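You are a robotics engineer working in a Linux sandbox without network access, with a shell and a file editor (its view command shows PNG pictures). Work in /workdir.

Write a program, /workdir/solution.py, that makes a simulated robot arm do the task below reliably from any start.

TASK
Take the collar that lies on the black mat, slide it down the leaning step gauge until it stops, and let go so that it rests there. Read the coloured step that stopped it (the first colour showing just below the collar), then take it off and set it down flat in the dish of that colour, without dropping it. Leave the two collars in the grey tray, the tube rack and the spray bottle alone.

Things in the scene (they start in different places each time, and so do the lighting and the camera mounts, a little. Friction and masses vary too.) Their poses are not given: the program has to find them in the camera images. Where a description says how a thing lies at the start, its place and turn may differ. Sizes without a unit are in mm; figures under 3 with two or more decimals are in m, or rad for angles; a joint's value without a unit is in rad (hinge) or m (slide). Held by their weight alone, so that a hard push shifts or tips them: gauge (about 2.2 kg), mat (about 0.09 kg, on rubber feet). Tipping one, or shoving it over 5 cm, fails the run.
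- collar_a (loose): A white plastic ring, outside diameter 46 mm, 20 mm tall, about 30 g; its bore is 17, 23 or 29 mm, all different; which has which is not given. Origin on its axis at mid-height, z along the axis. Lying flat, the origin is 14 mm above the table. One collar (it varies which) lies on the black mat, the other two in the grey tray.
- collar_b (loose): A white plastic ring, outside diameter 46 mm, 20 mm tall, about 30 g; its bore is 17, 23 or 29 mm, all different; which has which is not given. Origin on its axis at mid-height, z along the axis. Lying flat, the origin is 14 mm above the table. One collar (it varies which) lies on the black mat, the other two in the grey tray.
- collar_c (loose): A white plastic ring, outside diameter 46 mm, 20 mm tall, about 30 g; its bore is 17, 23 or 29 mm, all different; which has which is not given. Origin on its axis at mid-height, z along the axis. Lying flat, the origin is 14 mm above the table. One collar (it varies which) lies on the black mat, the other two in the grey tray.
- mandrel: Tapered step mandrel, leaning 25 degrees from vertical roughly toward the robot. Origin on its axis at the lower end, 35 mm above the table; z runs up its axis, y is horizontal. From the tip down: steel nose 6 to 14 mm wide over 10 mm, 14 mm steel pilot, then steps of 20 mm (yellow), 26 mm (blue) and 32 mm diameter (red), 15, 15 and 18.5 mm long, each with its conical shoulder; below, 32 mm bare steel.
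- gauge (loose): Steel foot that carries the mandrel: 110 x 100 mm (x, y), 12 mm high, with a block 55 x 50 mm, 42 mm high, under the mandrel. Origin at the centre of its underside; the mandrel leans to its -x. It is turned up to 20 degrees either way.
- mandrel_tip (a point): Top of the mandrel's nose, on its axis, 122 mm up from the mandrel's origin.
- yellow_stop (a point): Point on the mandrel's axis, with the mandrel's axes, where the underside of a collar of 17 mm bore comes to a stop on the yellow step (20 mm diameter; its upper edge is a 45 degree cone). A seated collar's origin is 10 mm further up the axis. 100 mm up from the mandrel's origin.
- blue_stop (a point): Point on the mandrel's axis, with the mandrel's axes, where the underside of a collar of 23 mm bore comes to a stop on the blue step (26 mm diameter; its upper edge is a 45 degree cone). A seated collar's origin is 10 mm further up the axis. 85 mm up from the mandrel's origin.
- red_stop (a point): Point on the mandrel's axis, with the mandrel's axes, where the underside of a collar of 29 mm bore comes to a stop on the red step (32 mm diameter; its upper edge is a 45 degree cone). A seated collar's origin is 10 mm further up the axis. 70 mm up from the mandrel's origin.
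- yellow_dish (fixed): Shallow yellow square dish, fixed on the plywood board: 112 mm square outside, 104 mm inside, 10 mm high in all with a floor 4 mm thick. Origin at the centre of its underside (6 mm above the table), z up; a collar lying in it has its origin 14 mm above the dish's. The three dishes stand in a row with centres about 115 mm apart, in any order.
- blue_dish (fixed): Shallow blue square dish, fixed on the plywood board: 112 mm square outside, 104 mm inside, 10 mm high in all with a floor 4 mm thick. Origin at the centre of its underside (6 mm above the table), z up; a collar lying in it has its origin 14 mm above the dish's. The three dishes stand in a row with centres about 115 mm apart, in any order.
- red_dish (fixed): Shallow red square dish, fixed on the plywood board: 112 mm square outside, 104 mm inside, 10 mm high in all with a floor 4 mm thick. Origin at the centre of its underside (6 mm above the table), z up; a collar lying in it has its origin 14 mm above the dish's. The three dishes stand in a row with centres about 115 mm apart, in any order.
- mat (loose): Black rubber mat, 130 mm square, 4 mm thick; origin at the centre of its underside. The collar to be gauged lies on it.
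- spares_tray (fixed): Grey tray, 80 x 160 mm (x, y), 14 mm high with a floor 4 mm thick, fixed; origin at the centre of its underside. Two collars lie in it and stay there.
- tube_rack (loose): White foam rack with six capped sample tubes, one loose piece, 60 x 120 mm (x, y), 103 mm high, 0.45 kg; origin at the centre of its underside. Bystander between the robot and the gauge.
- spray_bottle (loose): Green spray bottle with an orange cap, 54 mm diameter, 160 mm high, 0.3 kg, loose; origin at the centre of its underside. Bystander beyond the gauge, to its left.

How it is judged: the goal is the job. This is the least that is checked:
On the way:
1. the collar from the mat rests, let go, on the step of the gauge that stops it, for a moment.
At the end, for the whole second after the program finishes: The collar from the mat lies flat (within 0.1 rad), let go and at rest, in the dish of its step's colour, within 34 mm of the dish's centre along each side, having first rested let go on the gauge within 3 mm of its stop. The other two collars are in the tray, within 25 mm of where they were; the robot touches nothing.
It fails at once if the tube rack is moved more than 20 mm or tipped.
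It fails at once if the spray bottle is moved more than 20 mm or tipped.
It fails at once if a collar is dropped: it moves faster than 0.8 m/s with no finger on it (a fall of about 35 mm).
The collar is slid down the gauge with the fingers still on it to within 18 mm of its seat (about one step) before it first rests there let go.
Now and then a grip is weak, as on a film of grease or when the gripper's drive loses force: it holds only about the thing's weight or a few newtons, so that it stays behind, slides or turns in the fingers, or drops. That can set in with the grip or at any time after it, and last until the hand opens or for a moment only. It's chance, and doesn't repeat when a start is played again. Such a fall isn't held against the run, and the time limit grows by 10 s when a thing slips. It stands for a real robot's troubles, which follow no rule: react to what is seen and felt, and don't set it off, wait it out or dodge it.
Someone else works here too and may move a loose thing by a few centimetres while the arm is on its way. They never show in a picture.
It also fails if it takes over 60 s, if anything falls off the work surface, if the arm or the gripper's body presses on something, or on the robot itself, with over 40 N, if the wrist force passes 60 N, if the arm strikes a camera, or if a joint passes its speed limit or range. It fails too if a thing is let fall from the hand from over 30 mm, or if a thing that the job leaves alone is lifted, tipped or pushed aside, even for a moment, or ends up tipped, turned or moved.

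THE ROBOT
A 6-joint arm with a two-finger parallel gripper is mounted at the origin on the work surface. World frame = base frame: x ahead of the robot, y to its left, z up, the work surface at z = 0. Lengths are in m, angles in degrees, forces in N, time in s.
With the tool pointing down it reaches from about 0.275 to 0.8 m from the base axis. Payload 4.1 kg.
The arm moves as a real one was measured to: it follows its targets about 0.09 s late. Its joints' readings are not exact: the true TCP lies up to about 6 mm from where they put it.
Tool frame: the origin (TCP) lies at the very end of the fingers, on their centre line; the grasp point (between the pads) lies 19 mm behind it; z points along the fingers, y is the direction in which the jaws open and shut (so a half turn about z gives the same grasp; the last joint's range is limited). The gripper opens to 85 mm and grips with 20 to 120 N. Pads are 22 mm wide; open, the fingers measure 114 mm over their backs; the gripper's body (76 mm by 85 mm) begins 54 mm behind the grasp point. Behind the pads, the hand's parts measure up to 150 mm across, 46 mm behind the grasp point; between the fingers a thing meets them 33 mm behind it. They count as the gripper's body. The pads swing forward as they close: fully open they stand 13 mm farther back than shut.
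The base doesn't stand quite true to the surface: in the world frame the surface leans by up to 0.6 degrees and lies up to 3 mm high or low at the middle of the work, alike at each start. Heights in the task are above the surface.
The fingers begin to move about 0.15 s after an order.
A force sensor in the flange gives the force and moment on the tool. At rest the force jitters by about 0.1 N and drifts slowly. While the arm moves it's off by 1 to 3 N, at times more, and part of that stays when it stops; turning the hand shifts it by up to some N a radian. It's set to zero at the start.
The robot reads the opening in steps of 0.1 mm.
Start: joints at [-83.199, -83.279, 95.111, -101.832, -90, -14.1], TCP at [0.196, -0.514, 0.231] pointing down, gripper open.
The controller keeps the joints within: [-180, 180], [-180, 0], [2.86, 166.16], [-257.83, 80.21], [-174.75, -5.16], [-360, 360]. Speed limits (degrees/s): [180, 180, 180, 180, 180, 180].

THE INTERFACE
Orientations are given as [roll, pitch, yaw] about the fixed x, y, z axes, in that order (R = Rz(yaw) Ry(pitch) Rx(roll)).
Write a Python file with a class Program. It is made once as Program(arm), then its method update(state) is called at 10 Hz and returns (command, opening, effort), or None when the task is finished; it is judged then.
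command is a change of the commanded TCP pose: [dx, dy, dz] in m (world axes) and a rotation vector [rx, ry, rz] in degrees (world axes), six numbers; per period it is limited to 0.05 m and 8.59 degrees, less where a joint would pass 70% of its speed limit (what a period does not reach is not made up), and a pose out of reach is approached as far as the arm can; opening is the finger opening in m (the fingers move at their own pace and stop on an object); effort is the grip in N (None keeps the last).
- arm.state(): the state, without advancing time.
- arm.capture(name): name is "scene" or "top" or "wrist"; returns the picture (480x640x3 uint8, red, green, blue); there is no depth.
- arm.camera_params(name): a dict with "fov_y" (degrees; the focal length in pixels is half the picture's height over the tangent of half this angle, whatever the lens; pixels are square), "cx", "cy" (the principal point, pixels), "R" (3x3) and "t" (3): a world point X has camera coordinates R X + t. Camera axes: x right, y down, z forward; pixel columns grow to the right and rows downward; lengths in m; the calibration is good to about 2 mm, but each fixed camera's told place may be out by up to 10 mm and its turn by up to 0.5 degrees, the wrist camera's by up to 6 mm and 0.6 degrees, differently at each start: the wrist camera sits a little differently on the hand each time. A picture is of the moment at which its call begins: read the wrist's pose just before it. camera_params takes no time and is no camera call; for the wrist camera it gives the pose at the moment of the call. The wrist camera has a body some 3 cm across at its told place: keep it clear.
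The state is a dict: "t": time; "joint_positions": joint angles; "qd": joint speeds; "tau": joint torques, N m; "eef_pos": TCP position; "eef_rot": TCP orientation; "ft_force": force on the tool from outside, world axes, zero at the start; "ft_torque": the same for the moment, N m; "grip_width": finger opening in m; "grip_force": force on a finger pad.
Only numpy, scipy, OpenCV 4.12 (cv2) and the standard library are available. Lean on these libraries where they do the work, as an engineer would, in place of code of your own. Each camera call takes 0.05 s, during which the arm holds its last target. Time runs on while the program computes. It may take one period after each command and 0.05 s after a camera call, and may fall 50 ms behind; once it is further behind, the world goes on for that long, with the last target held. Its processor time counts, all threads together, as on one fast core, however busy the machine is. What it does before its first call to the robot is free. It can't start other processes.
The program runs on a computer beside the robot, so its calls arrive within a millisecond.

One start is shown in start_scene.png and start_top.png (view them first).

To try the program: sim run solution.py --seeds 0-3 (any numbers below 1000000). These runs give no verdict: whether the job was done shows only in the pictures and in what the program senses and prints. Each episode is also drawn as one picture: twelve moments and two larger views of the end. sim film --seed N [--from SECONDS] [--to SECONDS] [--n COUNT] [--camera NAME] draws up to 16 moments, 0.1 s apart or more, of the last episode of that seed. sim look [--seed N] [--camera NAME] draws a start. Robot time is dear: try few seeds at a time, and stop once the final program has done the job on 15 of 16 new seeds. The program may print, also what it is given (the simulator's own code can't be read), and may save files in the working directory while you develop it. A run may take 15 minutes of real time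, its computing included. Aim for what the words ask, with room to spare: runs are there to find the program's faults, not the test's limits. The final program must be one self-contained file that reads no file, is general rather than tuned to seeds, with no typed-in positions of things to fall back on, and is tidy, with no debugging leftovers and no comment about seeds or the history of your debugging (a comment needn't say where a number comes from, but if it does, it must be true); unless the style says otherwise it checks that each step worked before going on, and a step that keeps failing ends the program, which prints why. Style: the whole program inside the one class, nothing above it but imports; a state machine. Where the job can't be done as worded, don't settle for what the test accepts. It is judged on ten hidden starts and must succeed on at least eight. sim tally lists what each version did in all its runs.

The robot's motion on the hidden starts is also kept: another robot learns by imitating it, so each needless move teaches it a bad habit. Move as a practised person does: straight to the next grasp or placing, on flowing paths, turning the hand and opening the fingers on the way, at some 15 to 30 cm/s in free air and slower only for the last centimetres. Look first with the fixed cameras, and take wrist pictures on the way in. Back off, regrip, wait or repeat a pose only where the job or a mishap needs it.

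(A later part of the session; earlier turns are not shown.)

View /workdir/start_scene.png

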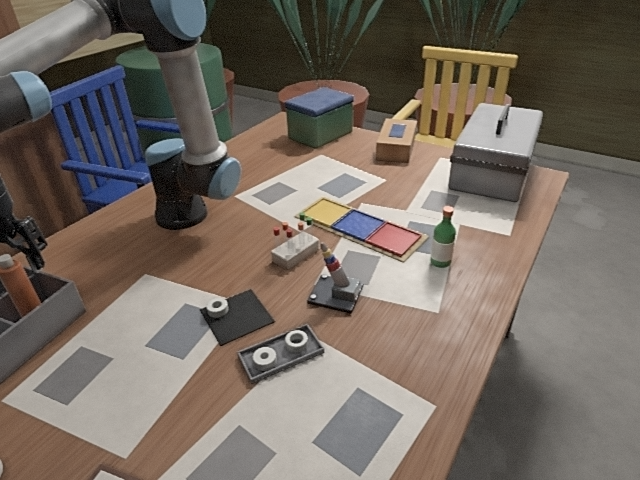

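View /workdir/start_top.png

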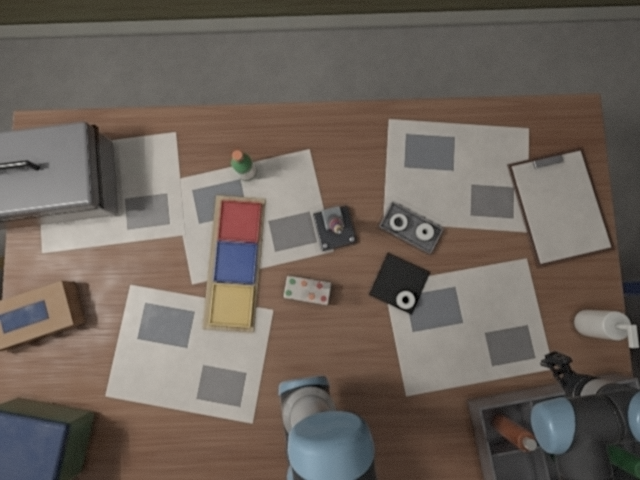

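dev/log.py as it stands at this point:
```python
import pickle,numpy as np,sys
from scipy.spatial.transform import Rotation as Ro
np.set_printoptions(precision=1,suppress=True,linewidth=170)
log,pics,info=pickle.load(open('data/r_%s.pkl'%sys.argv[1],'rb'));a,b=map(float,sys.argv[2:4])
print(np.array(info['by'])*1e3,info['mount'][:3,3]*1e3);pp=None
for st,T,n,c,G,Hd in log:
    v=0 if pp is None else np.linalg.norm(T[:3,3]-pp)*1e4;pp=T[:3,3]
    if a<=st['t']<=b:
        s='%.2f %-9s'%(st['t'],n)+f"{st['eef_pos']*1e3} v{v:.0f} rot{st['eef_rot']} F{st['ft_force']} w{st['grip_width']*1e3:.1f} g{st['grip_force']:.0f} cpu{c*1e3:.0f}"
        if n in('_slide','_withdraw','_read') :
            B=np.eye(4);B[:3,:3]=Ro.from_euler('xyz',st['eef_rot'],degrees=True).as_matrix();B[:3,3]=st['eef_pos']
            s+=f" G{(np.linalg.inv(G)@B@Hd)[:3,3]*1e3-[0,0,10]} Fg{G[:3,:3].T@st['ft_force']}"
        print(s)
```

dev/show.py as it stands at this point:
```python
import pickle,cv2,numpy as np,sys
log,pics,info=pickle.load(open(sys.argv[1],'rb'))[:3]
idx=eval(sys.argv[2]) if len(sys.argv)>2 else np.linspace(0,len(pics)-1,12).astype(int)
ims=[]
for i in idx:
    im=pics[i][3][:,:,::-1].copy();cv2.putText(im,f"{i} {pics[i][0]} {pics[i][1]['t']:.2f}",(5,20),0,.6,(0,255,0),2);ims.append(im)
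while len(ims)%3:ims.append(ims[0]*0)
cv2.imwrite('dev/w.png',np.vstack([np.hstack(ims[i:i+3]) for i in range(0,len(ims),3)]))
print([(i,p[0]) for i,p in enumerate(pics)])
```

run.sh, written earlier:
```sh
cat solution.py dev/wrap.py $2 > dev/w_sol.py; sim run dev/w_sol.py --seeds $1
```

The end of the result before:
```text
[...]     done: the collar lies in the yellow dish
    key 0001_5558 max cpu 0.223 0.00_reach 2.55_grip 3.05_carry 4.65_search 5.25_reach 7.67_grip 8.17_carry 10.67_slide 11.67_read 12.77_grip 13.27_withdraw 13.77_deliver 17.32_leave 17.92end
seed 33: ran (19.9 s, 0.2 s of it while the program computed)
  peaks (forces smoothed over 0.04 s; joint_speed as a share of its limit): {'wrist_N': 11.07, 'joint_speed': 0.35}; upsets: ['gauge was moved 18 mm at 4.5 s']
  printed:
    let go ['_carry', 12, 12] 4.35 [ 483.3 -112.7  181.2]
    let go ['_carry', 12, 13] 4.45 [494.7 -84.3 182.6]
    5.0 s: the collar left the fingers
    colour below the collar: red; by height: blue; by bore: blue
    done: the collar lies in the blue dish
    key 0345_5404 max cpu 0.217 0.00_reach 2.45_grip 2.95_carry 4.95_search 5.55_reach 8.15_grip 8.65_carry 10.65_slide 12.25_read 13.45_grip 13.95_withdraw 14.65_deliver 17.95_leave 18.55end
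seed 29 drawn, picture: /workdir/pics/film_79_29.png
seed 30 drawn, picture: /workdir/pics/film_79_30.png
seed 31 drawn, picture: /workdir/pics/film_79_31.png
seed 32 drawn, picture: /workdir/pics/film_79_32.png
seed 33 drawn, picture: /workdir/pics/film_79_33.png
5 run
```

```bash
cd /workdir; cat dev/../data/r_0226_5659.txt | awk '$1>5 && $1<19'| cut -c1-200; python3 dev/log.py 0226_5659 5.7 12.3 | awk 'NR%2'; grep -e changes -e find data/r_0189_5391.txt | cut -c1-200; python3 dev/t9.py 2>&1| grep -A1 -e 0345_5404 -e 0001_5558; python3 - <<'E'
import pickle,os
o=[]
for k in('0226_5659','0189_5391'):
    pics=pickle.load(open('data/r_%s.pkl'%k,'rb'))[1]
    o+=[p for p in pics if p[0]=='wrist:_search']
pics=pickle.load(open('data/r_0345_5404.pkl','rb'))[1];o+=[p for p in pics if p[0]=='scene:_read']
pickle.dump((0,o,0),open('/tmp/x.pkl','wb'));os.system('python3 dev/show.py /tmp/x.pkl "range(%d)">/dev/null'%len(o))
E
python3 dev/log.py 0001_5558 10.6 12
```

View /workdir/dev/w.png

```text
5.15 STATE _search
5.75    changes [[ 636.  112.] [ 692. -276.] [ 528.  200.]]
5.75    find True [610.4 -10.9  21.7] [-0.2 -1.   0. ] [0.2, 0.14, 0.11, 0.12, 0.83, 0.83, 0.52, 0.6, 0.47, 0.42, 0.43, 0.38]
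5.75 STATE _lay_down
7.08    collar True [0.87, 0.87, 0.85] [610.1 -11.1  20.2] ax [-12.8 -77. ] sd [0.7 0.4 2.6] 
7.43    collar True [0.8, 0.8, 0.8] [610.4 -10.3  21.5] ax [-12.4 -77.4] sd [0.5 0.3 2. ] 
7.78    collar True [0.82, 0.82, 0.82] [609.8 -10.4  20.8] ax [-12.4 -77.4] sd [0.4 0.2 1.5] 
8.13    collar True [0.75, 0.75, 0.8] [609.8 -10.1  20.6] ax [-12.4 -77.4] sd [0.3 0.3 1.2] 
8.48    collar True [0.82, 0.82, 0.77] [609.7  -9.9  20.6] ax [-12.4 -77.4] sd [0.2 0.4 1. ] 
8.73    collar True [0.76, 0.72, 0.7] [610.1  -9.2  21.2] ax [-12.2 -77.6] sd [0.2 0.4 0.8] 
8.98    collar True [0.72, 0.72, 0.71] [610.2  -9.2  21.2] ax [-12.1 -77.8] sd [0.2 0.4 0.7] 
9.23    collar True [0.79, 0.79, 0.75] [610.3  -9.2  21.3] ax [-12.  -77.9] sd [0.2 0.4 0.6] 
9.48    collar True [0.86, 0.86, 0.79] [610.3  -9.1  21.2] ax [-11.9 -78. ] sd [0.1 0.3 0.5] 
12.13 STATE _search
12.43    changes [[220.  64.] [636. 112.] [748.   8.]]
12.43    find False [610.3  -9.1  21.2] [-0.2 -1.   0. ] [0.57, 0.57, 0.5, 0.5, 0.23, 0.28, 0.2, 0.38, 0.45, 0.47, 0.38, 0.48, 0.35, 0.33, 0.42]
18.32    changes [[ 656. -276.] [ 636.  112.] [ 664. -332.]]
18.32    find True [605.8 -23.3   5.2] [0. 0. 1.] [0.86, 0.21, 0.11, 0.17, 0.17, 0.14, 0.11, 0.08]
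18.32 STATE _reach
18.81    collar True [0.86, 0.86, 0.92] [604.5 -23.6   4.1] ax [8.1 2. ] sd [0.5 0.3 2.3] 
[[732. 162. 160.  35.]
 [374.  30. 103.  25.]
 [404. -54. 103.  25.]] [-1.1  0.8 -8.3]
6.98 _lay_down[668.5   5.2 169.6] v80 rot[-179.9  -25.8  -14.8] F[-2.   2.8 -0.6] w68.0 g0 cpu1
7.23 _lay_down[656.9   3.5 165. ] v106 rot[-179.5  -25.4  -16.9] F[-1.4  2.8  1.2] w68.0 g0 cpu0
7.43 _lay_down[643.5  -0.1 147.2] v66 rot[-177.1  -22.3  -29.5] F[-0.7  2.9 -0.8] w68.0 g0 cpu16
7.68 _lay_down[636.1  -2.  134.5] v63 rot[-175.3  -18.2  -43.3] F[0.2 1.6 1.2] w68.0 g0 cpu0
7.93 _lay_down[630.2  -3.6 122.8] v66 rot[-174.6  -13.7  -57.1] F[-1.   1.3  1.6] w68.0 g0 cpu0
8.13 _lay_down[625.1  -5.2 111.3] v70 rot[-175.    -9.5  -69.8] F[0.5 0.4 1.3] w68.0 g0 cpu22
8.38 _lay_down[620.4  -6.6  98.2] v93 rot[-176.3   -5.3  -83. ] F[ 0.9 -0.7  0. ] w68.0 g0 cpu0
8.63 _lay_down[615.3  -8.3  80. ] v177 rot[-178.7   -1.5  -96.5] F[ 0.2 -0.9  0.9] w68.0 g0 cpu0
8.88 _lay_down[610.4  -9.7  49.9] v48 rot[-180.    -0.  -102.3] F[-0.3 -2.1  0.3] w68.0 g0 cpu0
9.13 _lay_down[610.   -9.4  35.9] v35 rot[ 180.     0.  -102.2] F[-0.2 -2.   0.2] w68.0 g0 cpu0
9.38 _lay_down[610.2  -9.3  29.1] v35 rot[-180.     0.  -102.1] F[-0.  -2.   1.1] w68.0 g0 cpu0
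9.63 _lay_down[610.3  -9.2  22.1] v35 rot[-180.    0. -102.] F[-0.3 -1.6  0.4] w68.0 g0 cpu0
9.83 _lay_down[610.2  -9.1  15.8] v0 rot[ 180.     0.  -101.9] F[-0.4 -1.8  0.3] w68.0 g0 cpu0
10.03 _lay_down[610.2  -9.2  14.2] v0 rot[ 180.     0.  -101.9] F[-0.2 -1.6  0.1] w62.2 g0 cpu0
10.23 _lay_down[610.5  -9.2  14.6] v0 rot[-180.     0.  -101.9] F[-0.3 -1.5  4. ] w45.2 g35 cpu0
10.43 _lay_down[610.5  -9.   14.6] v16 rot[-180.     0.4 -101.9] F[ 0.5 -1.   0.9] w45.2 g35 cpu0
10.63 _lay_down[610.3  -8.   16.5] v7 rot[ 179.9    5.7 -101.9] F[ 0.2 -0.7 -0.8] w45.2 g36 cpu0
10.83 _lay_down[610.4  -6.8  18. ] v8 rot[ 179.9   16.7 -101.8] F[ 0.3 -1.1 -1.5] w45.2 g36 cpu0
11.03 _lay_down[610.6  -5.5  18.6] v6 rot[ 179.9   29.5 -101.9] F[-0.4 -1.1 -0.4] w45.2 g36 cpu0
11.23 _lay_down[610.9  -4.8  19.4] v2 rot[ 179.9   39.8 -101.9] F[-0.3 -1.   0.2] w45.2 g36 cpu0
11.43 _lay_down[611.2  -4.7  19.9] v0 rot[ 180.    43.8 -102. ] F[ 0.  -1.  -0.5] w45.2 g36 cpu0
11.63 _lay_down[611.3  -4.4  20.1] v52 rot[ 180.    44.  -101.9] F[-0.2 -1.1  0.2] w65.6 g0 cpu0
11.83 _lay_down[609.9  -9.8  25.9] v148 rot[ 179.9   44.  -101.9] F[ 0.5 -0.3 -0.3] w68.0 g0 cpu0
12.03 _lay_down[606.4 -27.8  44.9] v52 rot[-180.    44.  -101.9] F[-0.3  0.  -0.3] w68.0 g0 cpu0
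12.23 _search  [604.4 -38.1  55.9] v0 rot[-180.    44.  -101.9] F[-0.7 -1.4  0.1] w68.0 g0 cpu0
6.05    changes [[368. -40.] [472.  60.] [576. -36.]]
6.05    find False [ 460.6 -217.5   13.3] [ 0. -0.  1.] [0.34, 0.14, 0.14, 0.11, 0.13, 0.16, 0.13, 0.14, 0.67, 0.47, 0.67, 0.5, 0.43, 0.35, 0.34, 0.55]
8.91    changes [[ 368.  -40.] [ 392.  116.] [ 656. -128.]]
8.91    find False [ 460.6 -217.5   13.3] [ 0. -0.  1.] [0.49, 0.33, 0.36, 0.28, 0.2, 0.12, 0.17, 0.13, 0.5, 0.47, 0.52, 0.47, 0.33, 0.43, 0.43, 0.49]
11.81    changes [[ 372.  -40.] [ 308.  -96.] [ 408. -228.]]
11.81    find True [350.6 -25.1   6.9] [ 0. -0.  1.] [0.93, 0.46, 0.17, 0.16, 0.11, 0.09, 0.08]
data/r_0001_5558.pkl yellow {'_reach': 3, '_grip': 7, '_carry': 7, '_search': 4, '_slide': 28, '_read': 13, '_withdraw': 3, '_deliver': 10, '_leave': 3, 'end': 2} zmax 0.187 0.168
    red 0.21 old [0.18, 0.075] new 0.190 0.088 [96.88 89.45 86.05]
--
data/r_0345_5404.pkl blue {'_reach': 3, '_grip': 6, '_carry': 6, '_search': 2, '_slide': 10, '_read': 10, '_withdraw': 3, '_deliver': 11, '_leave': 2, 'end': 1} zmax 0.183 0.168
    red 0.09 old [0.005, -0.001] new 0.009 0.001 [133.67 130.1  124.02]
[[786. 178. 160.  35.]
 [472.  30. 103.  25.]
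 [446.  46. 103.  25.]
 [444. -34. 103.  25.]
 [412. -36. 103.  25.]] [ 0.5 -0.3 -5.6]
10.67 _slide   [561.7  90.8 149.6] v45 rot[178.6 -24.8  -6.8] F[ 0.2 -0.1 -0.4] w45.0 g36 cpu0 G[-0.3 -0.1  6.6] Fg[ 0.  -0.1 -0.5]
10.77 _slide   [563.7  90.5 147.4] v0 rot[178.6 -24.9  -6.8] F[-13.    0.3  25.2] w45.0 g38 cpu0 G[ 0.7 -0.1  3.8] Fg[-1.6 -1.5 28.3]
10.87 _slide   [565.2  90.4 145.5] v45 rot[178.6 -24.9  -6.8] F[-1.4 -0.6 -3.2] w45.0 g36 cpu0 G[ 1.2 -0.   1.4] Fg[-2.6 -0.8 -2.4]
10.97 _slide   [564.9  90.2 141.9] v1 rot[178.5 -24.7  -6.8] F[-5.5 -0.8  2.1] w45.0 g36 cpu0 G[-0.4 -0.2 -1.8] Fg[-4.1 -1.4  4.1]
11.07 _slide   [565.9  90.1 139.2] v45 rot[178.5 -24.7  -6.8] F[-4.6 -0.1  1.3] w45.0 g36 cpu0 G[-0.7 -0.2 -4.6] Fg[-3.6 -0.7  3.1]
11.17 _slide   [566.6  90.  137.6] v45 rot[178.5 -24.7  -6.8] F[-3.8 -0.5  0.3] w45.0 g36 cpu0 G[-0.7 -0.2 -6.4] Fg[-3.3 -1.   1.8]
11.27 _slide   [568.   89.7 133.6] v36 rot[178.5 -24.6  -6.7] F[-4.4 -0.7 -0. ] w45.0 g36 cpu0 G[ -1.   -0.2 -10.6] Fg[-3.9 -1.2  1.7]
11.37 _slide   [569.6  89.5 129.7] v20 rot[178.5 -24.6  -6.8] F[-4.7  0.1 -0.3] w45.0 g36 cpu0 G[ -1.1  -0.2 -14.8] Fg[-4.3 -0.5  1.6]
11.47 _slide   [571.   89.3 127.1] v1 rot[178.5 -24.7  -6.8] F[-8.4  0.5  8.6] w45.0 g37 cpu0 G[ -0.9  -0.3 -17.8] Fg[-4.2 -0.6 11.2]
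11.57 _slide   [571.8  89.1 126.1] v1 rot[178.5 -24.8  -6.8] F[-7.5  0.5 10.3] w45.0 g37 cpu1 G[ -0.6  -0.3 -19. ] Fg[-2.7 -0.5 12.5]
11.67 _read    [571.8  89.1 126. ] v0 rot[178.5 -24.8  -6.8] F[-7.5  0.6 10.8] w45.0 g37 cpu0 G[ -0.6  -0.3 -19.1] Fg[-2.5 -0.5 12.9]
11.77 _read    [571.8  89.1 126.1] v0 rot[178.5 -24.8  -6.8] F[-7.5  0.4 10.3] w45.0 g37 cpu0 G[ -0.6  -0.3 -19.1] Fg[-2.6 -0.6 12.4]
11.87 _read    [571.7  89.1 125.7] v0 rot[178.6 -24.7  -6.8] F[0.2 0.4 0.4] w50.9 g0 cpu0 G[ -0.8  -0.3 -19.3] Fg[0.3 0.4 0.3]
11.97 _read    [571.7  89.1 125.5] v0 rot[178.6 -24.7  -6.8] F[0.4 0.4 0.1] w65.4 g0 cpu0 G[ -0.9  -0.3 -19.5] Fg[ 0.4  0.4 -0. ]
```

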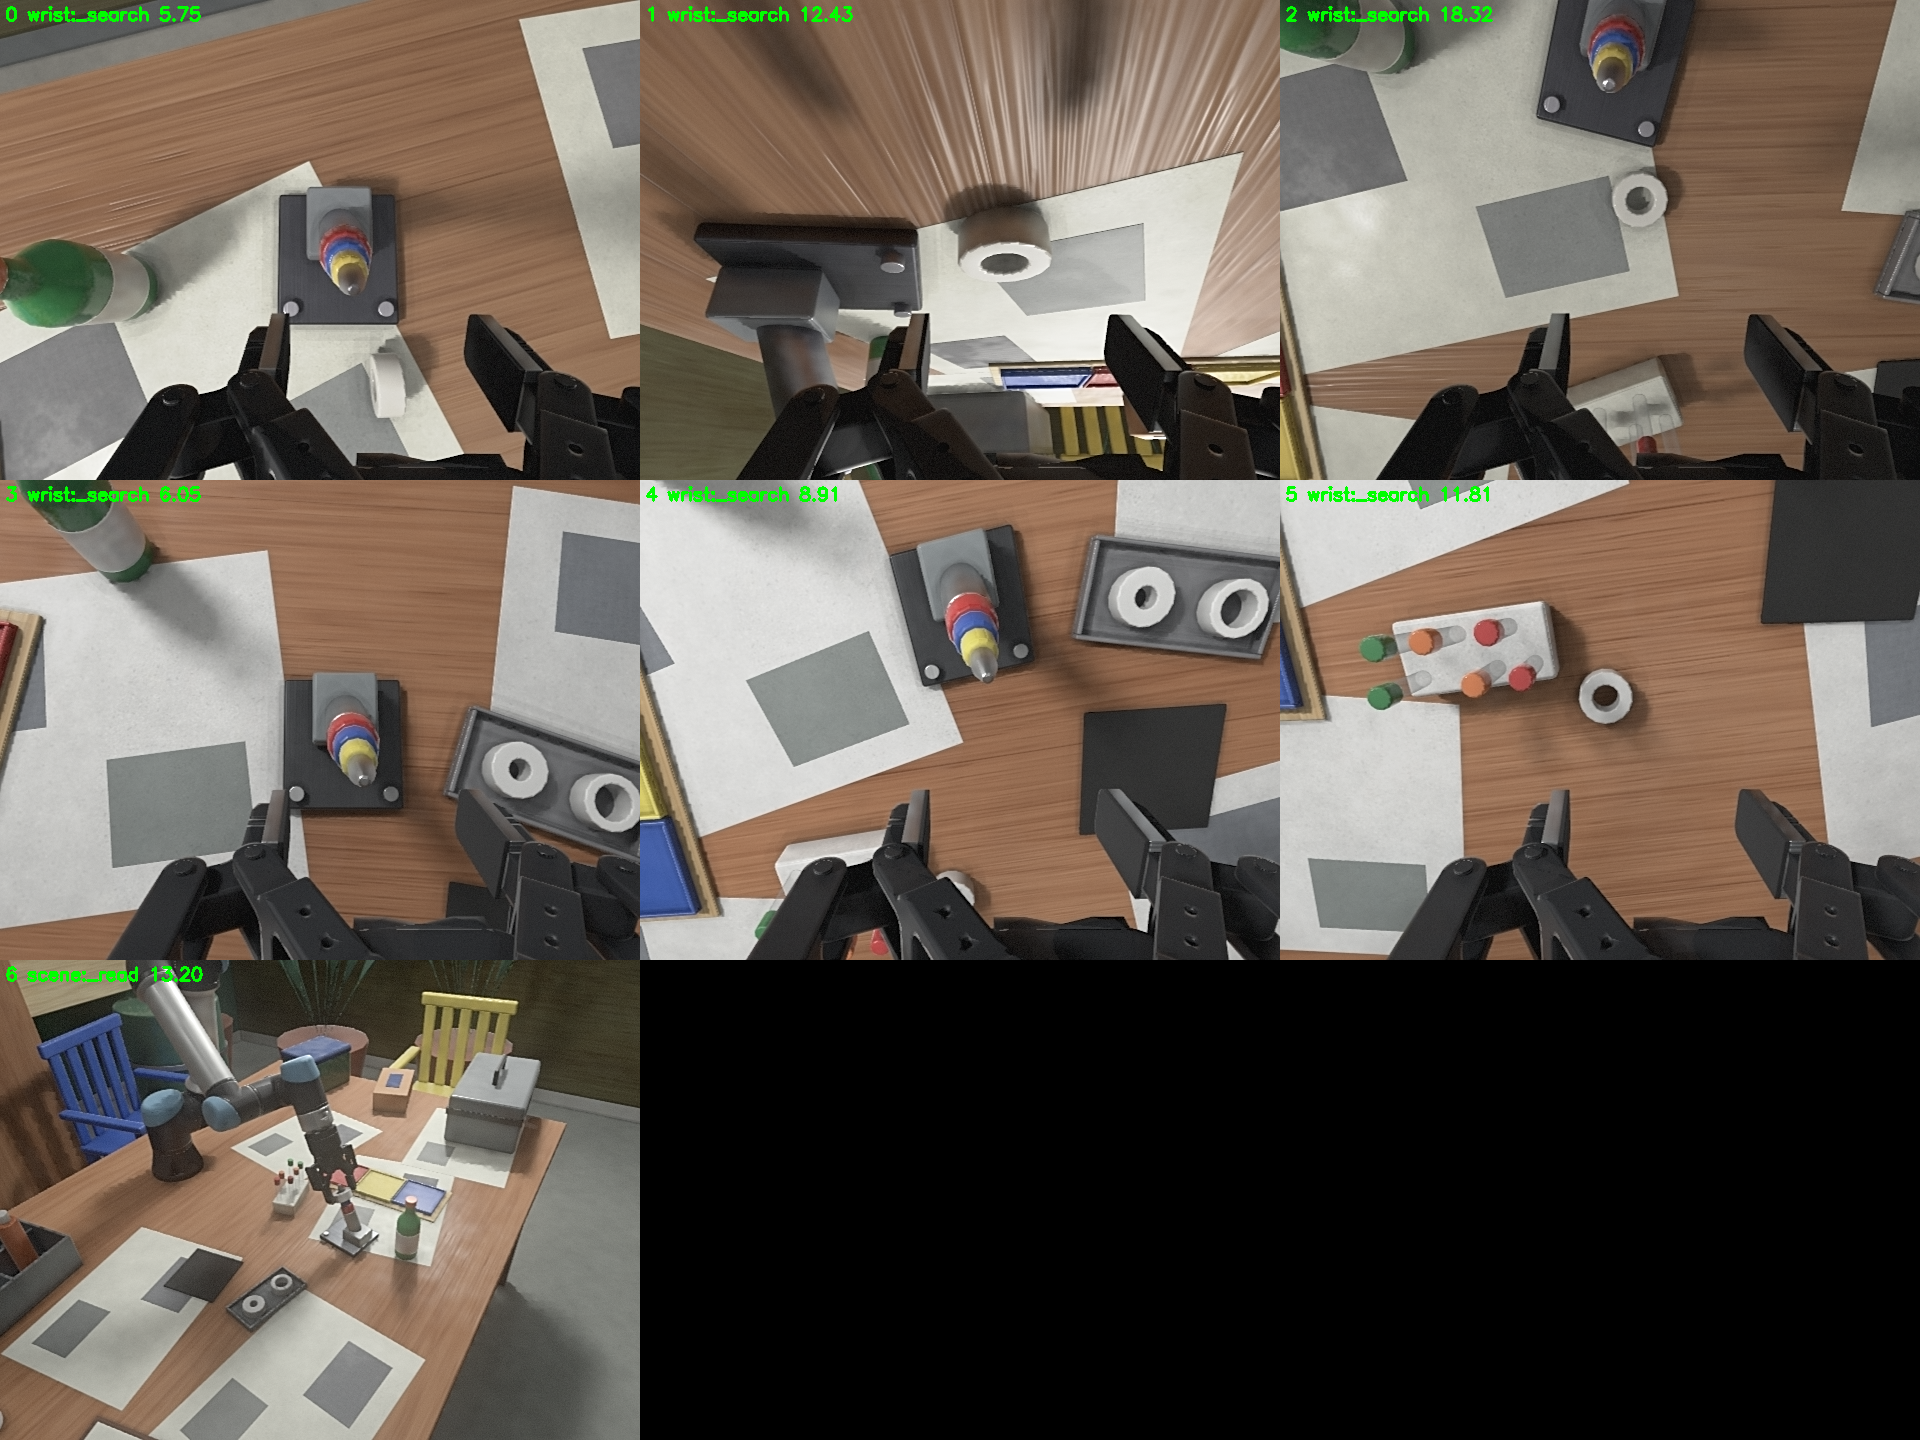

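```bash
cd /workdir && sed -n 1,560p solution.py
```

```bash
cd /workdir && sed -n 561,1200p solution.py
```

```bash
cd /workdir && cat data/r_0001_5558.txt | head -120; cat dev/wrap.py dev/run.sh dev/log.py dev/ed.py
```

```text
from itertools import product
from types import SimpleNamespace

import cv2
import numpy as np
from scipy.interpolate import BPoly
from scipy.spatial.distance import cdist
from scipy.spatial.transform import Rotation


class Program:
    """Gauges the collar from the mat on the step mandrel and puts it in the matching dish.

    A state machine: each state is a generator that yields one command per period and returns
    the next state. The fixed cameras give the layout; on the way in, the wrist camera refines
    it by fitting outlines to picture edges. Poses are 4x4 matrices; lengths are in metres.
    """

    DT = 0.1
    UP = np.array([0.0, 0.0, 1.0])
    WORK_AREA = np.array([[0.22, -0.56], [0.90, 0.50]])

    # Collar, and where it sits in the tool frame when gripped as meant.
    BORES = {"yellow": 0.017, "blue": 0.023, "red": 0.029}
    HALF_HEIGHT = 0.010
    GRIPPED = np.array([[1, 0, 0, 0], [0, -1, 0, 0], [0, 0, -1, -0.007], [0, 0, 0, 1.0]])

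    # The gauge frame has its origin at the mandrel's tip and z up the axis.
    LEAN = 25.0
    TIP_HEIGHT = 0.1456
    FOOT_FROM_TIP, STEPS_FROM_TIP = 0.031, 0.019  # level distances to their middles
    SEATS = {"yellow": -0.022, "blue": -0.037, "red": -0.052}
    STEPS = {  # radius, lower end and upper end of the cylindrical part
        "yellow": (0.010, -0.0355, -0.0235),
        "blue": (0.013, -0.0505, -0.0385),
        "red": (0.016, -0.0690, -0.0535),
    }
    ENTRY = 0.004  # the collar's underside above the tip where sliding begins

    DISH_FLOOR = 0.010

    # Spheres (x, y, z, radius) in the tool frame that cover fingers, body and camera.
    HAND = np.array([
        [0, 0, -0.007, 0.023], [0, 0.035, -0.02, 0.018], [0, -0.035, -0.02, 0.018],
        [0, 0.05, -0.065, 0.027], [0, -0.05, -0.065, 0.027], [0, 0, -0.115, 0.048],
        [0.077, -0.024, -0.143, 0.025]])
    MARGIN = 0.04

    WIDE, OPEN, EFFORT = 0.085, 0.068, 35.0
    SPEED, ACCELERATION, TURN_RATE = 0.30, 0.7, np.radians(70)
    TOUCH = 3.5  # N
    TRIES = 4

    def __init__(self, arm):
        cv2.setNumThreads(1)
        self.arm = arm
        self.state = self.target = None
        self.opening = self.WIDE
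        self.speed = 0.0
        self.forces = []
        self.free_force = np.zeros(3)  # the reading just before a contact is looked for
        self.failures = {}
        self.mount = np.eye(4)  # correction to the wrist camera's told place on the hand
        self.collar = self.held = self.gauge = None
        self.dishes, self.spares, self.bystanders = {}, None, []
        self.first_views = self.pick_place = self.last_seen = None
        self.size = None    # the step that the bore, as seen, should stop on
        self.colour = None  # the step that did stop it
        self.slid = False   # whether the fingers have taken the collar down to its step
        self.calibration = 0.0
        self.step = self._survey()

    def update(self, state):
        self.state = state
        self.forces = self.forces[-2:] + [np.array(state["ft_force"])]
        if self.target is None:
            self.target = self._tool(state)
        while self.step is not None:
            try:
                return next(self.step)
            except StopIteration as end:
                self.step = end.value() if end.value else None
        return None

    # ------------------------------------------------------------------ states

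    def _survey(self):
        """Find the layout with the fixed cameras and calibrate the wrist camera."""
        top, scene = self._look("top"), self._look("scene")
        self.first_views = {"top": top, "scene": scene}
        if not (self._survey_collars(top) and self._survey_gauge(top, scene)
                and self._survey_dishes(top)):
            yield from self._wait(0.2)
            return self._retry("the collars, gauge and dishes were not all found", self._survey)
        self._survey_bystanders(top)
        return self._reach

    def _reach(self):
        """Bring the open fingers round the collar."""
        pose = self.collar.pose
        on_gauge = self._on_gauge(pose)
        yaw = self._yaw(self.gauge.pose) if on_gauge else self._free_yaw(pose, self._rims())
        in_dish = cdist([pose[:2, 3]], list(self.dishes.values())).min() < 0.06
        over_rim = self.UP * (0.003 if in_dish else 0.0)

        def goal():
            centre, axis = self.collar.pose[:3, 3], self.collar.pose[:3, 2]
            return self._hand_for(self._upright(centre + over_rim, axis, yaw), self.GRIPPED)

        trouble = yield from self._approach(goal)
        if trouble:
            return self._retry(trouble, self._search)
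        return self._read if on_gauge and self.slid and not self.colour else self._grip

    def _grip(self):
        """Close on the collar and check that it is between the fingers."""
        self.free_force = self.forces[-1]
        yield from self._set_fingers(0.0)
        if not self._holding():
            return self._retry("the fingers closed without the collar", self._search)
        if self.state["grip_force"] < 0.3 * self.EFFORT:
            return self._retry("the grip is too weak", self._search)
        seen = np.linalg.inv(self._tool(self.state)) @ self.collar.pose
        self.held = self._belief(self.GRIPPED.copy(), [1.5, 0.5, 1.5], [1, 2, 1])
        self.held.pose[[0, 2], 3] = seen[[0, 2], 3]
        if self._on_gauge(self.collar.pose):
            return self._withdraw
        if self.pick_place is None:
            self.pick_place = self.collar.pose[:3, 3].copy()
        return self._deliver if self.colour else self._carry

    def _carry(self):
        """Carry the collar to just above the mandrel's tip, in line with its axis."""
        def goal():
            return self._hand_for(self._along(self.ENTRY), self.held.pose)

        self.slid = False
        route, held, seen = self._route(goal(), last=0.018, end_speed=0.04), False, False
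        aside = np.zeros(6)
        for look in self._periods(route):
            if not self._holding():
                return self._retry("the collar left the fingers", self._search)
            if look:
                view = self._look("wrist")
                held = self._track_held(view)
                if not self._held_well():
                    return self._retry("the collar shifted in the fingers", self._put_back)
                seen = self._track_gauge(view)
                # A gauge that was moved may be hidden by the collar: peer round it.
                hidden = route.left < 0.06 and not seen
                aside[:3] = self.gauge.pose[:3, :3] @ [-0.03, 0, 0.02] if hidden else 0
            yield self._follow(route, self._moved(goal(), aside), held and seen)
            if route.stuck and not held:
                return self._retry("the collar is not seen in the fingers", self._put_back)
            if route.stuck:
                yield from self._nudge(self.UP * 0.05)
                return self._retry("the gauge is not where it was seen", self._carry)
        return self._slide

    def _slide(self):
        """Slide the collar down, giving way to side forces, until the gauge stops it."""
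        axis, seat = self.gauge.pose[:3, 2], self.SEATS[self.size]
        self.free_force = np.mean(self.forces, axis=0)
        blocked = 0
        while blocked < 2:
            if not self._holding():
                return self._retry("the collar left the fingers", self._search)
            self.slid = self._held_height() < seat + 0.01
            if self._held_height() < seat - 0.005 and not blocked:
                # No stop felt: either the fingers slide over the collar or it passes this step.
                self._track_held(self._look("wrist"))
                if self._held_height() > seat - 0.004 or seat == min(self.SEATS.values()):
                    break
                seat = max(stop for stop in self.SEATS.values() if stop < seat)
            force = self.forces[-1] - self.free_force
            blocked = blocked + 1 if force @ axis > self.TOUCH else 0
            to_go = self._height(self.target @ self.held.pose) - seat
            speed = 0.0 if blocked else np.clip(4.5 * to_go, 0.008, 0.045)
            yield self._shift(self._give_way(force, axis) - axis * speed * self.DT)
        height = self._held_height()
        if min(abs(height - stop) for stop in self.SEATS.values()) > 0.006:
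            return self._retry("the collar did not stop on a step", self._withdraw)
        self.slid = True
        self.collar = self._belief(self._along(height), [2, 2, 2], [4, 4, 1])
        return self._read

    def _read(self):
        """Let the collar rest on the gauge and read the step that carries it."""
        yield from self._set_fingers(self.OPEN)
        yield from self._wait(0.5)
        found = self._track_collar(self._look("wrist"), 0.01)
        colour = self._colour_below_collar(self._look("scene"))
        yield from self._wait(0.2)
        if not found:
            return self._retry("the collar is not seen on the gauge", self._search)
        height = self._height(self.collar.pose)
        step = min(self.SEATS, key=lambda name: abs(self.SEATS[name] - height))
        print(f"colour below the collar: {colour}; by height: {step}; by bore: {self.size}")
        if abs(self.SEATS[step] - height) < 0.005 and step in (colour, self.size):
            self.colour = step
        elif not self._retry("the collar does not rest on its step", self._grip):
            return None
        self.slid = False
        offset = (np.linalg.inv(self.target) @ self.collar.pose)[:3, 3] - self.GRIPPED[:3, 3]
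        return self._grip if np.all(np.abs(offset) < [0.005, 0.003, 0.003]) else self._reach

    def _withdraw(self):
        """Draw the collar up the axis until it is clear of the tip."""
        axis = self.gauge.pose[:3, 2]
        speed, caught = 0.0, 0
        while self._height(self.target @ self.held.pose) < (0.008 if self.colour else 0.03):
            if not self._holding():
                return self._retry("the collar stayed on the gauge", self._search)
            force = self.forces[-1] - self.free_force
            if force @ axis < -8:
                speed, caught = -0.005, caught + 1
                if caught > 10:
                    return self._retry("the collar sticks on the gauge", self._search)
            else:
                speed = min(speed + 0.025, 0.08)
            yield self._shift(self._give_way(force, axis) + axis * speed * self.DT)
        return self._deliver if self.colour else self._carry

    def _deliver(self):
        """Set the collar down in the middle of the dish of its colour."""
        def place():
            return np.append(self.dishes[self.colour], self.DISH_FLOOR + self.HALF_HEIGHT)

        return (yield from self._set_down(place, self._track_dish, self._leave))

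    def _put_back(self):
        """Set a badly held collar down where it was picked up, to grip it afresh."""
        return (yield from self._set_down(lambda: self.pick_place, None, self._search))

    def _leave(self):
        """Lift the hand away and check that the collar lies flat in the dish."""
        yield from self._nudge(self.UP * 0.07)
        if not self._track_collar(self._look("wrist"), 0.03):
            return self._retry("the collar is not seen in the dish", self._search)
        pose = self.collar.pose
        if np.linalg.norm(pose[:2, 3] - self.dishes[self.colour]) > 0.028 or pose[2, 2] < 0.995:
            return self._retry("the collar does not lie flat in mid dish", self._reach)
        print(f"done: the collar lies in the {self.colour} dish")
        return None

    def _search(self):
        """After a mishap, open the hand and look for the collar: here, then from above."""
        yield from self._set_fingers(self.OPEN if self.calibration else self.WIDE)
        around = self.last_seen + 0.17 * np.array([[0, 1], [-1, 0], [0, -1], [1, 0]])
        near = self.last_seen + self._grid([0.08, 0.08, 0], 0.075)[:, :2]
        visited = []
        while True:
            view, changes = self._look("wrist"), self._changes()
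            if self._find_collar(view, [*near, *changes]):
                break
            places = [place for place in [self.last_seen, *changes, *around]
                      if all(np.linalg.norm(place - other) > 0.1 for other in visited)]
            if not places or len(visited) == 7:
                print("giving up: the collar cannot be found")
                return None
            if self.target[2, 3] < 0.17:
                yield from self._nudge(-self.target[:3, 2] * 0.07)
            visited.append(places[0])
            bearing = np.arctan2(places[0][1], places[0][0])
            out = np.clip(np.linalg.norm(places[0]) - 0.02, 0.32, 0.72)
            above = self._upright([out * np.cos(bearing), out * np.sin(bearing), 0.2], self.UP, bearing)
            route = self._route(self._hand_for(above, self.GRIPPED), last=0.001, end_speed=0.0)
            for _ in self._periods(route):
                yield self._follow(route, route.goal, True)
            yield from self._wait(0.2)
        if self.collar.pose[2, 2] < 0.5:
            return self._retry("the collar stands on its rim", self._lay_down)
        return self._reach

    def _lay_down(self):
        """Take a collar that stands on its rim, tip it well past its balance and let it lie."""
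        def hand(side, lean):
            centre, axis = self.collar.pose[:3, 3], self.collar.pose[:3, 2] * side
            level = self._upright(centre, self.UP, np.arctan2(axis[1], axis[0]))
            tilt = self._pose(Rotation.from_euler("y", lean, degrees=True).as_matrix(), np.zeros(3))
            return self._hand_for(level @ tilt, self.GRIPPED)

        def merit(side, first, last):
            poses = np.array([hand(side, first), hand(side, last)])
            room = min(self._clearance(poses[:, :3, 3], poses[:, :3, :3]).min(), self.MARGIN)
            return 100 * room + poses[0, :3, 0] @ self.target[:3, 0] - abs(first + last) / 100

        leans = [(-22, 22), (22, -22), (0, 44), (0, -44)]
        side, first, last = max(((side, *pair) for side in (1, -1) for pair in leans),
                                key=lambda choice: merit(*choice))
        trouble = yield from self._approach(lambda: hand(side, first))
        if trouble:
            return self._retry(trouble, self._search)
        yield from self._set_fingers(0.0)
        if self._holding():
            for share in self._ease(np.linspace(0.1, 1, 10)):
                pose = hand(side, first + share * (last - first))
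                pose[2, 3] += min(0.02 * share, 0.004)
                yield self._command(pose)
        yield from self._set_fingers(self.OPEN)
        yield from self._nudge(-self.target[:3, 2] * 0.05)
        return self._search

    # ------------------------------------------------------------------ parts of states

    def _approach(self, goal):
        """Move to a grasp, following the collar with the wrist camera; returns any trouble."""
        route, seen = self._route(goal(), last=0.025, end_speed=0.0), self.calibration > 0
        for look in self._periods(route):
            if look:
                view = self._look("wrist")
                if self.opening == self.WIDE and self._calibrate(view) and route.clock > 0.4:
                    self.opening = self.OPEN
                seen = self._track_collar(view, 0.05) and self.calibration > 0
            yield self._follow(route, goal(), seen)
            if route.stuck:
                return "the collar is not where it was seen"
            if route.left < route.last and np.linalg.norm(self.forces[-1] - self.forces[0]) > 10:
                yield from self._nudge(-self.target[:3, 2] * 0.04)
                return "the fingers met something on the way in"
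        return None

    def _set_down(self, place, track, then):
        """Carry the collar to a place, lower it level until it is borne, and let go."""
        hover = 0.006
        yaw = self._free_yaw(self._pose(np.eye(3), place()))

        def goal():
            pose = self._upright(place() + hover * self.UP, self.UP, yaw)
            return self._hand_for(pose, self.held.pose)

        route = self._route(goal(), last=0.015, end_speed=0.025)
        for look in self._periods(route):
            if not self._holding():
                return self._retry("the collar left the fingers", self._search)
            if look and route.left > 0.05:
                view = self._look("wrist")
                self._track_held(view)
                if track:
                    track(view)
            yield self._follow(route, goal(), True)
        self.free_force = np.mean(self.forces, axis=0)
        lowest = self.target[2, 3] - hover - 0.007
        while self._holding() and self.target[2, 3] > lowest:
            if (self.forces[-1] - self.free_force)[2] > self.TOUCH:
                break
            yield self._shift(-self.UP * 0.01 * self.DT)
        self.collar = self._belief(self._tool(self.state) @ self.held.pose, [4, 4, 4], [4, 4, 1])
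        self.opening = self.OPEN
        yield self._command(self._tool(self.state))
        yield from self._set_fingers(self.OPEN)
        return then

    def _retry(self, why, state):
        """Go to a state that mends a failed step, or end if that step keeps failing."""
        self.failures[why] = self.failures.get(why, 0) + 1
        if self.failures[why] >= self.TRIES:
            print(f"giving up: {why}")
            return None
        print(f"{self.state['t']:.1f} s: {why}")
        return state

    def _wait(self, seconds):
        for _ in range(round(seconds / self.DT)):
            yield self._command(self.target)

    def _set_fingers(self, opening):
        """Order an opening and wait until the fingers reach it or stop."""
        self.opening = opening
        yield from self._wait(0.3)
        for _ in range(12):
            width = self.state["grip_width"]
            if abs(width - self.opening) < 0.003:
                return
            yield self._command(self.target)
            if abs(self.state["grip_width"] - width) < 0.0005:
                return

    def _holding(self):
        return 0.040 < self.state["grip_width"] < 0.050

    def _held_well(self):
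        pose = self.held.pose
        off = pose[:3, 3] - self.GRIPPED[:3, 3]
        return abs(off[0]) < 0.008 and -0.003 < off[2] < 0.008 and -pose[2, 2] > np.cos(0.2)

    @staticmethod
    def _give_way(force, axis):
        """A small step with the part of a force that acts across the axis."""
        side = force - (force @ axis) * axis
        size = np.linalg.norm(side) + 1e-9
        return side / size * np.clip((size - 2.0) * 5e-5, 0.0, 0.0008)

    # ------------------------------------------------------------------ poses

    @staticmethod
    def _pose(rotation, position):
        pose = np.eye(4)
        pose[:3, :3], pose[:3, 3] = rotation, position
        return pose

    def _tool(self, state):
        rotation = Rotation.from_euler("xyz", state["eef_rot"], degrees=True)
        return self._pose(rotation.as_matrix(), state["eef_pos"])

    def _upright(self, position, axis, yaw):
        """The pose with z along an axis and x as near as it can be to a heading."""
        y = np.cross(axis, [np.cos(yaw), np.sin(yaw), 0.0])
        y /= np.linalg.norm(y)
        return self._pose(np.column_stack([np.cross(y, axis), y, axis]), position)

    def _gauge_pose(self, xy, yaw):
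        rotation = Rotation.from_euler("yz", [-np.radians(self.LEAN), yaw])
        return self._pose(rotation.as_matrix(), [*xy, self.TIP_HEIGHT])

    @staticmethod
    def _yaw(pose):
        return np.arctan2(-pose[0, 1], pose[1, 1])

    def _foot(self, gauge):
        yaw = self._yaw(gauge)
        return gauge[:2, 3] + self.FOOT_FROM_TIP * np.array([np.cos(yaw), np.sin(yaw)])

    @staticmethod
    def _hand_for(collar, in_hand):
        return collar @ np.linalg.inv(in_hand)

    def _along(self, height):
        """The pose of a collar on the mandrel's axis with its underside at a height."""
        return self.gauge.pose @ self._pose(np.eye(3), [0, 0, height + self.HALF_HEIGHT])

    def _height(self, collar):
        return (np.linalg.inv(self.gauge.pose) @ collar)[2, 3] - self.HALF_HEIGHT

    def _held_height(self):
        return self._height(self._tool(self.state) @ self.held.pose)

    def _on_gauge(self, collar):
        x, y, z = (np.linalg.inv(self.gauge.pose) @ collar)[:3, 3]
        return np.hypot(x, y) < 0.012 and -0.06 < z < 0.015

    @staticmethod
    def _difference(a, b):
        """The shift and rotation vector that lead from pose b to pose a."""
        turn = Rotation.from_matrix(a[:3, :3] @ b[:3, :3].T).as_rotvec()
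        return np.concatenate([a[:3, 3] - b[:3, 3], turn])

    def _moved(self, pose, change):
        rotation = Rotation.from_rotvec(change[3:]).as_matrix() @ pose[:3, :3]
        return self._pose(rotation, pose[:3, 3] + change[:3])

    # ------------------------------------------------------------------ motion

    def _command(self, pose):
        change = self._difference(pose, self.target)
        self.target, self.speed = pose, np.linalg.norm(change[:3]) / self.DT
        return np.concatenate([change[:3], np.degrees(change[3:])]), self.opening, self.EFFORT

    def _shift(self, step):
        return self._command(self._pose(self.target[:3, :3], self.target[:3, 3] + step))

    def _nudge(self, shift):
        """A short straight move that starts and ends gently."""
        count = int(3 + np.linalg.norm(shift) / 0.02)
        for share in np.diff(self._ease(np.linspace(0, 1, count + 1))):
            yield self._shift(shift * share)

    @staticmethod
    def _ease(share):
        share = np.clip(share, 0, 1)
        return share * share * (3 - 2 * share)

    def _clearance(self, positions, rotations):
        """For each hand pose, the gap to the things about, taken as upright cylinders."""
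        mandrel = [[*(self.gauge.pose @ [0, 0, z, 1])[:3], radius]
                   for z, radius in ((0, 0.008), (-0.035, 0.016), (-0.07, 0.02), (-0.11, 0.035))]
        foot = [*self._foot(self.gauge.pose), 0.012, 0.04]
        spares = [[*place, 0.024, 0.012] for place in self.spares]
        things = np.array([*self.bystanders, *mandrel, foot, *spares])
        centres = positions[:, None] + np.einsum("nij,kj->nki", rotations, self.HAND[:, :3])
        radii = self.HAND[:, 3, None]
        beside = np.linalg.norm(centres[:, :, None, :2] - things[:, :2], axis=3) - things[:, 3]
        above = centres[:, :, None, 2] - things[:, 2]
        return np.maximum(beside - radii, 2 * (above - radii)).min(axis=(1, 2))

    def _rims(self):
        """Points along the edges of the dishes, the tray and the gauge's foot."""
        row = self.dishes["red"] - self.dishes["blue"]
        foot = self._foot(self.gauge.pose)
        boxes = [(centre, row, (0.054, 0.054)) for centre in self.dishes.values()]
        boxes += [(self.spares.mean(axis=0), self.spares[1] - self.spares[0], (0.08, 0.04)),
                  (foot, foot - self.gauge.pose[:2, 3], (0.055, 0.05))]
        corners = np.array([[1, 1], [-1, 1], [-1, -1], [1, -1]])
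        square = np.linspace(corners, np.roll(corners, 1, axis=0), 16).reshape(-1, 2)
        return np.vstack([centre + square * half @ [[x, y], [-y, x]] / np.hypot(x, y)
                          for centre, (x, y), half in boxes])

    def _free_yaw(self, collar, rims=None):
        """The hand's heading at a collar: little wrist turn, but room and level jaws."""
        here, there = self.target[:3, 3], collar[:3, 3]
        bearing = np.arctan2(there[1], there[0])
        heading = np.arctan2(self.target[1, 0], self.target[0, 0])
        easiest = heading + bearing - np.arctan2(here[1], here[0])
        yaws = bearing + np.radians(np.arange(-100, 101, 5))
        hands = np.array([self._hand_for(self._upright(there, collar[:3, 2], yaw), self.GRIPPED)
                          for yaw in yaws])
        room = np.minimum(self._clearance(hands[:, :3, 3], hands[:, :3, :3]), self.MARGIN)
        slant = np.maximum(np.abs(hands[:, 2, 1]) - 0.05, 0)
        cost = np.abs(yaws - easiest) - 60 * room + 15 * slant
        if rims is not None:
            pads = [there[:2] + side * hands[:, :2, 1] for side in (-0.04, -0.03, 0.03, 0.04)]
            cost -= 150 * np.minimum(np.min([cdist(pad, rims) for pad in pads], axis=(0, 2)), 0.025)
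        return yaws[np.argmin(cost)]

    def _route(self, goal, last, end_speed):
        """Plan the flattest safe arc to a pose, ending with a straight run along the fingers."""
        start, end = self.target[:3, 3], goal[:3, 3]
        leave, arrive = -self.target[:3, 2], -goal[:3, 2]
        span = np.linalg.norm(np.cross(end - start, arrive))
        if span < 0.008:
            last = np.clip((start - end) @ arrive, 0.0005, last)
        gate = end + arrive * last
        turn = self._difference(goal, self.target)[3:]
        best = None
        bow, climb = min(0.3 * span, 0.05), gate[2] - start[2]
        for rise, fall in sorted(product((0.0, 0.035, 0.07, 0.12), repeat=2), key=sum):
            if start[2] > 0.2:
                first = start + (gate - start) * [0.3, 0.3, 0] + rise * self.UP
            else:
                first = start + leave * (bow + rise + 0.8 * max(climb, 0))
            second = gate + arrive * (bow + fall + 0.4 * max(-climb, 0))
            arc = BPoly(np.array([start, first, second, gate])[:, None], [0, 1])
            points = np.vstack([arc(np.linspace(0, 1, 60)), np.linspace(gate, end, 11)[1:]])
            steps = np.linalg.norm(np.diff(points, axis=0), axis=1) + 1e-9
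            run = np.append(0, np.cumsum(steps))
            turned = self._ease((run / run[59] - 0.05) / 0.8)
            rotations = Rotation.from_rotvec(turned[:, None] * turn).as_matrix()
            room = self._clearance(points, rotations @ self.target[:3, :3])
            wanted = np.minimum(self.MARGIN, np.minimum(room[0] + 0.3 * run,
                                                        room[-1] + 0.3 * (run[-1] - run)))
            cost = max((wanted - room).max(), 0.005) + 0.1 * (rise + fall)
            if best is None or cost < best[0]:
                best = cost, points, steps, run, turned
            if np.all(room > wanted - 0.005):
                break
        _, points, steps, run, turned = best

        heading = np.diff(points, axis=0) / steps[:, None]
        bend = np.linalg.norm(np.gradient(heading, axis=0), axis=1) / steps
        spin = np.diff(turned) * np.linalg.norm(turn) / steps
        middle = run[:-1] + steps / 2
        limit = np.minimum(np.sqrt(self.ACCELERATION / (bend + 1e-6)), self.SPEED)
        limit = np.maximum(np.minimum(limit, self.TURN_RATE / (spin + 1e-6)), 0.002)
        limit[59:] = np.minimum(limit[59:], 0.035 if self.failures else 0.07)
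        squares = np.concatenate([[self.speed], limit, [end_speed]]) ** 2
        apart = np.abs(middle[:, None] - np.concatenate([[0], middle, run[-1:]]))
        speeds = np.sqrt((squares + 2 * self.ACCELERATION * apart).min(axis=1))
        times = np.append(0, np.cumsum(steps / speeds))
        return SimpleNamespace(
            start=self.target, goal=goal, times=times, gate_time=times[59], last=last,
```

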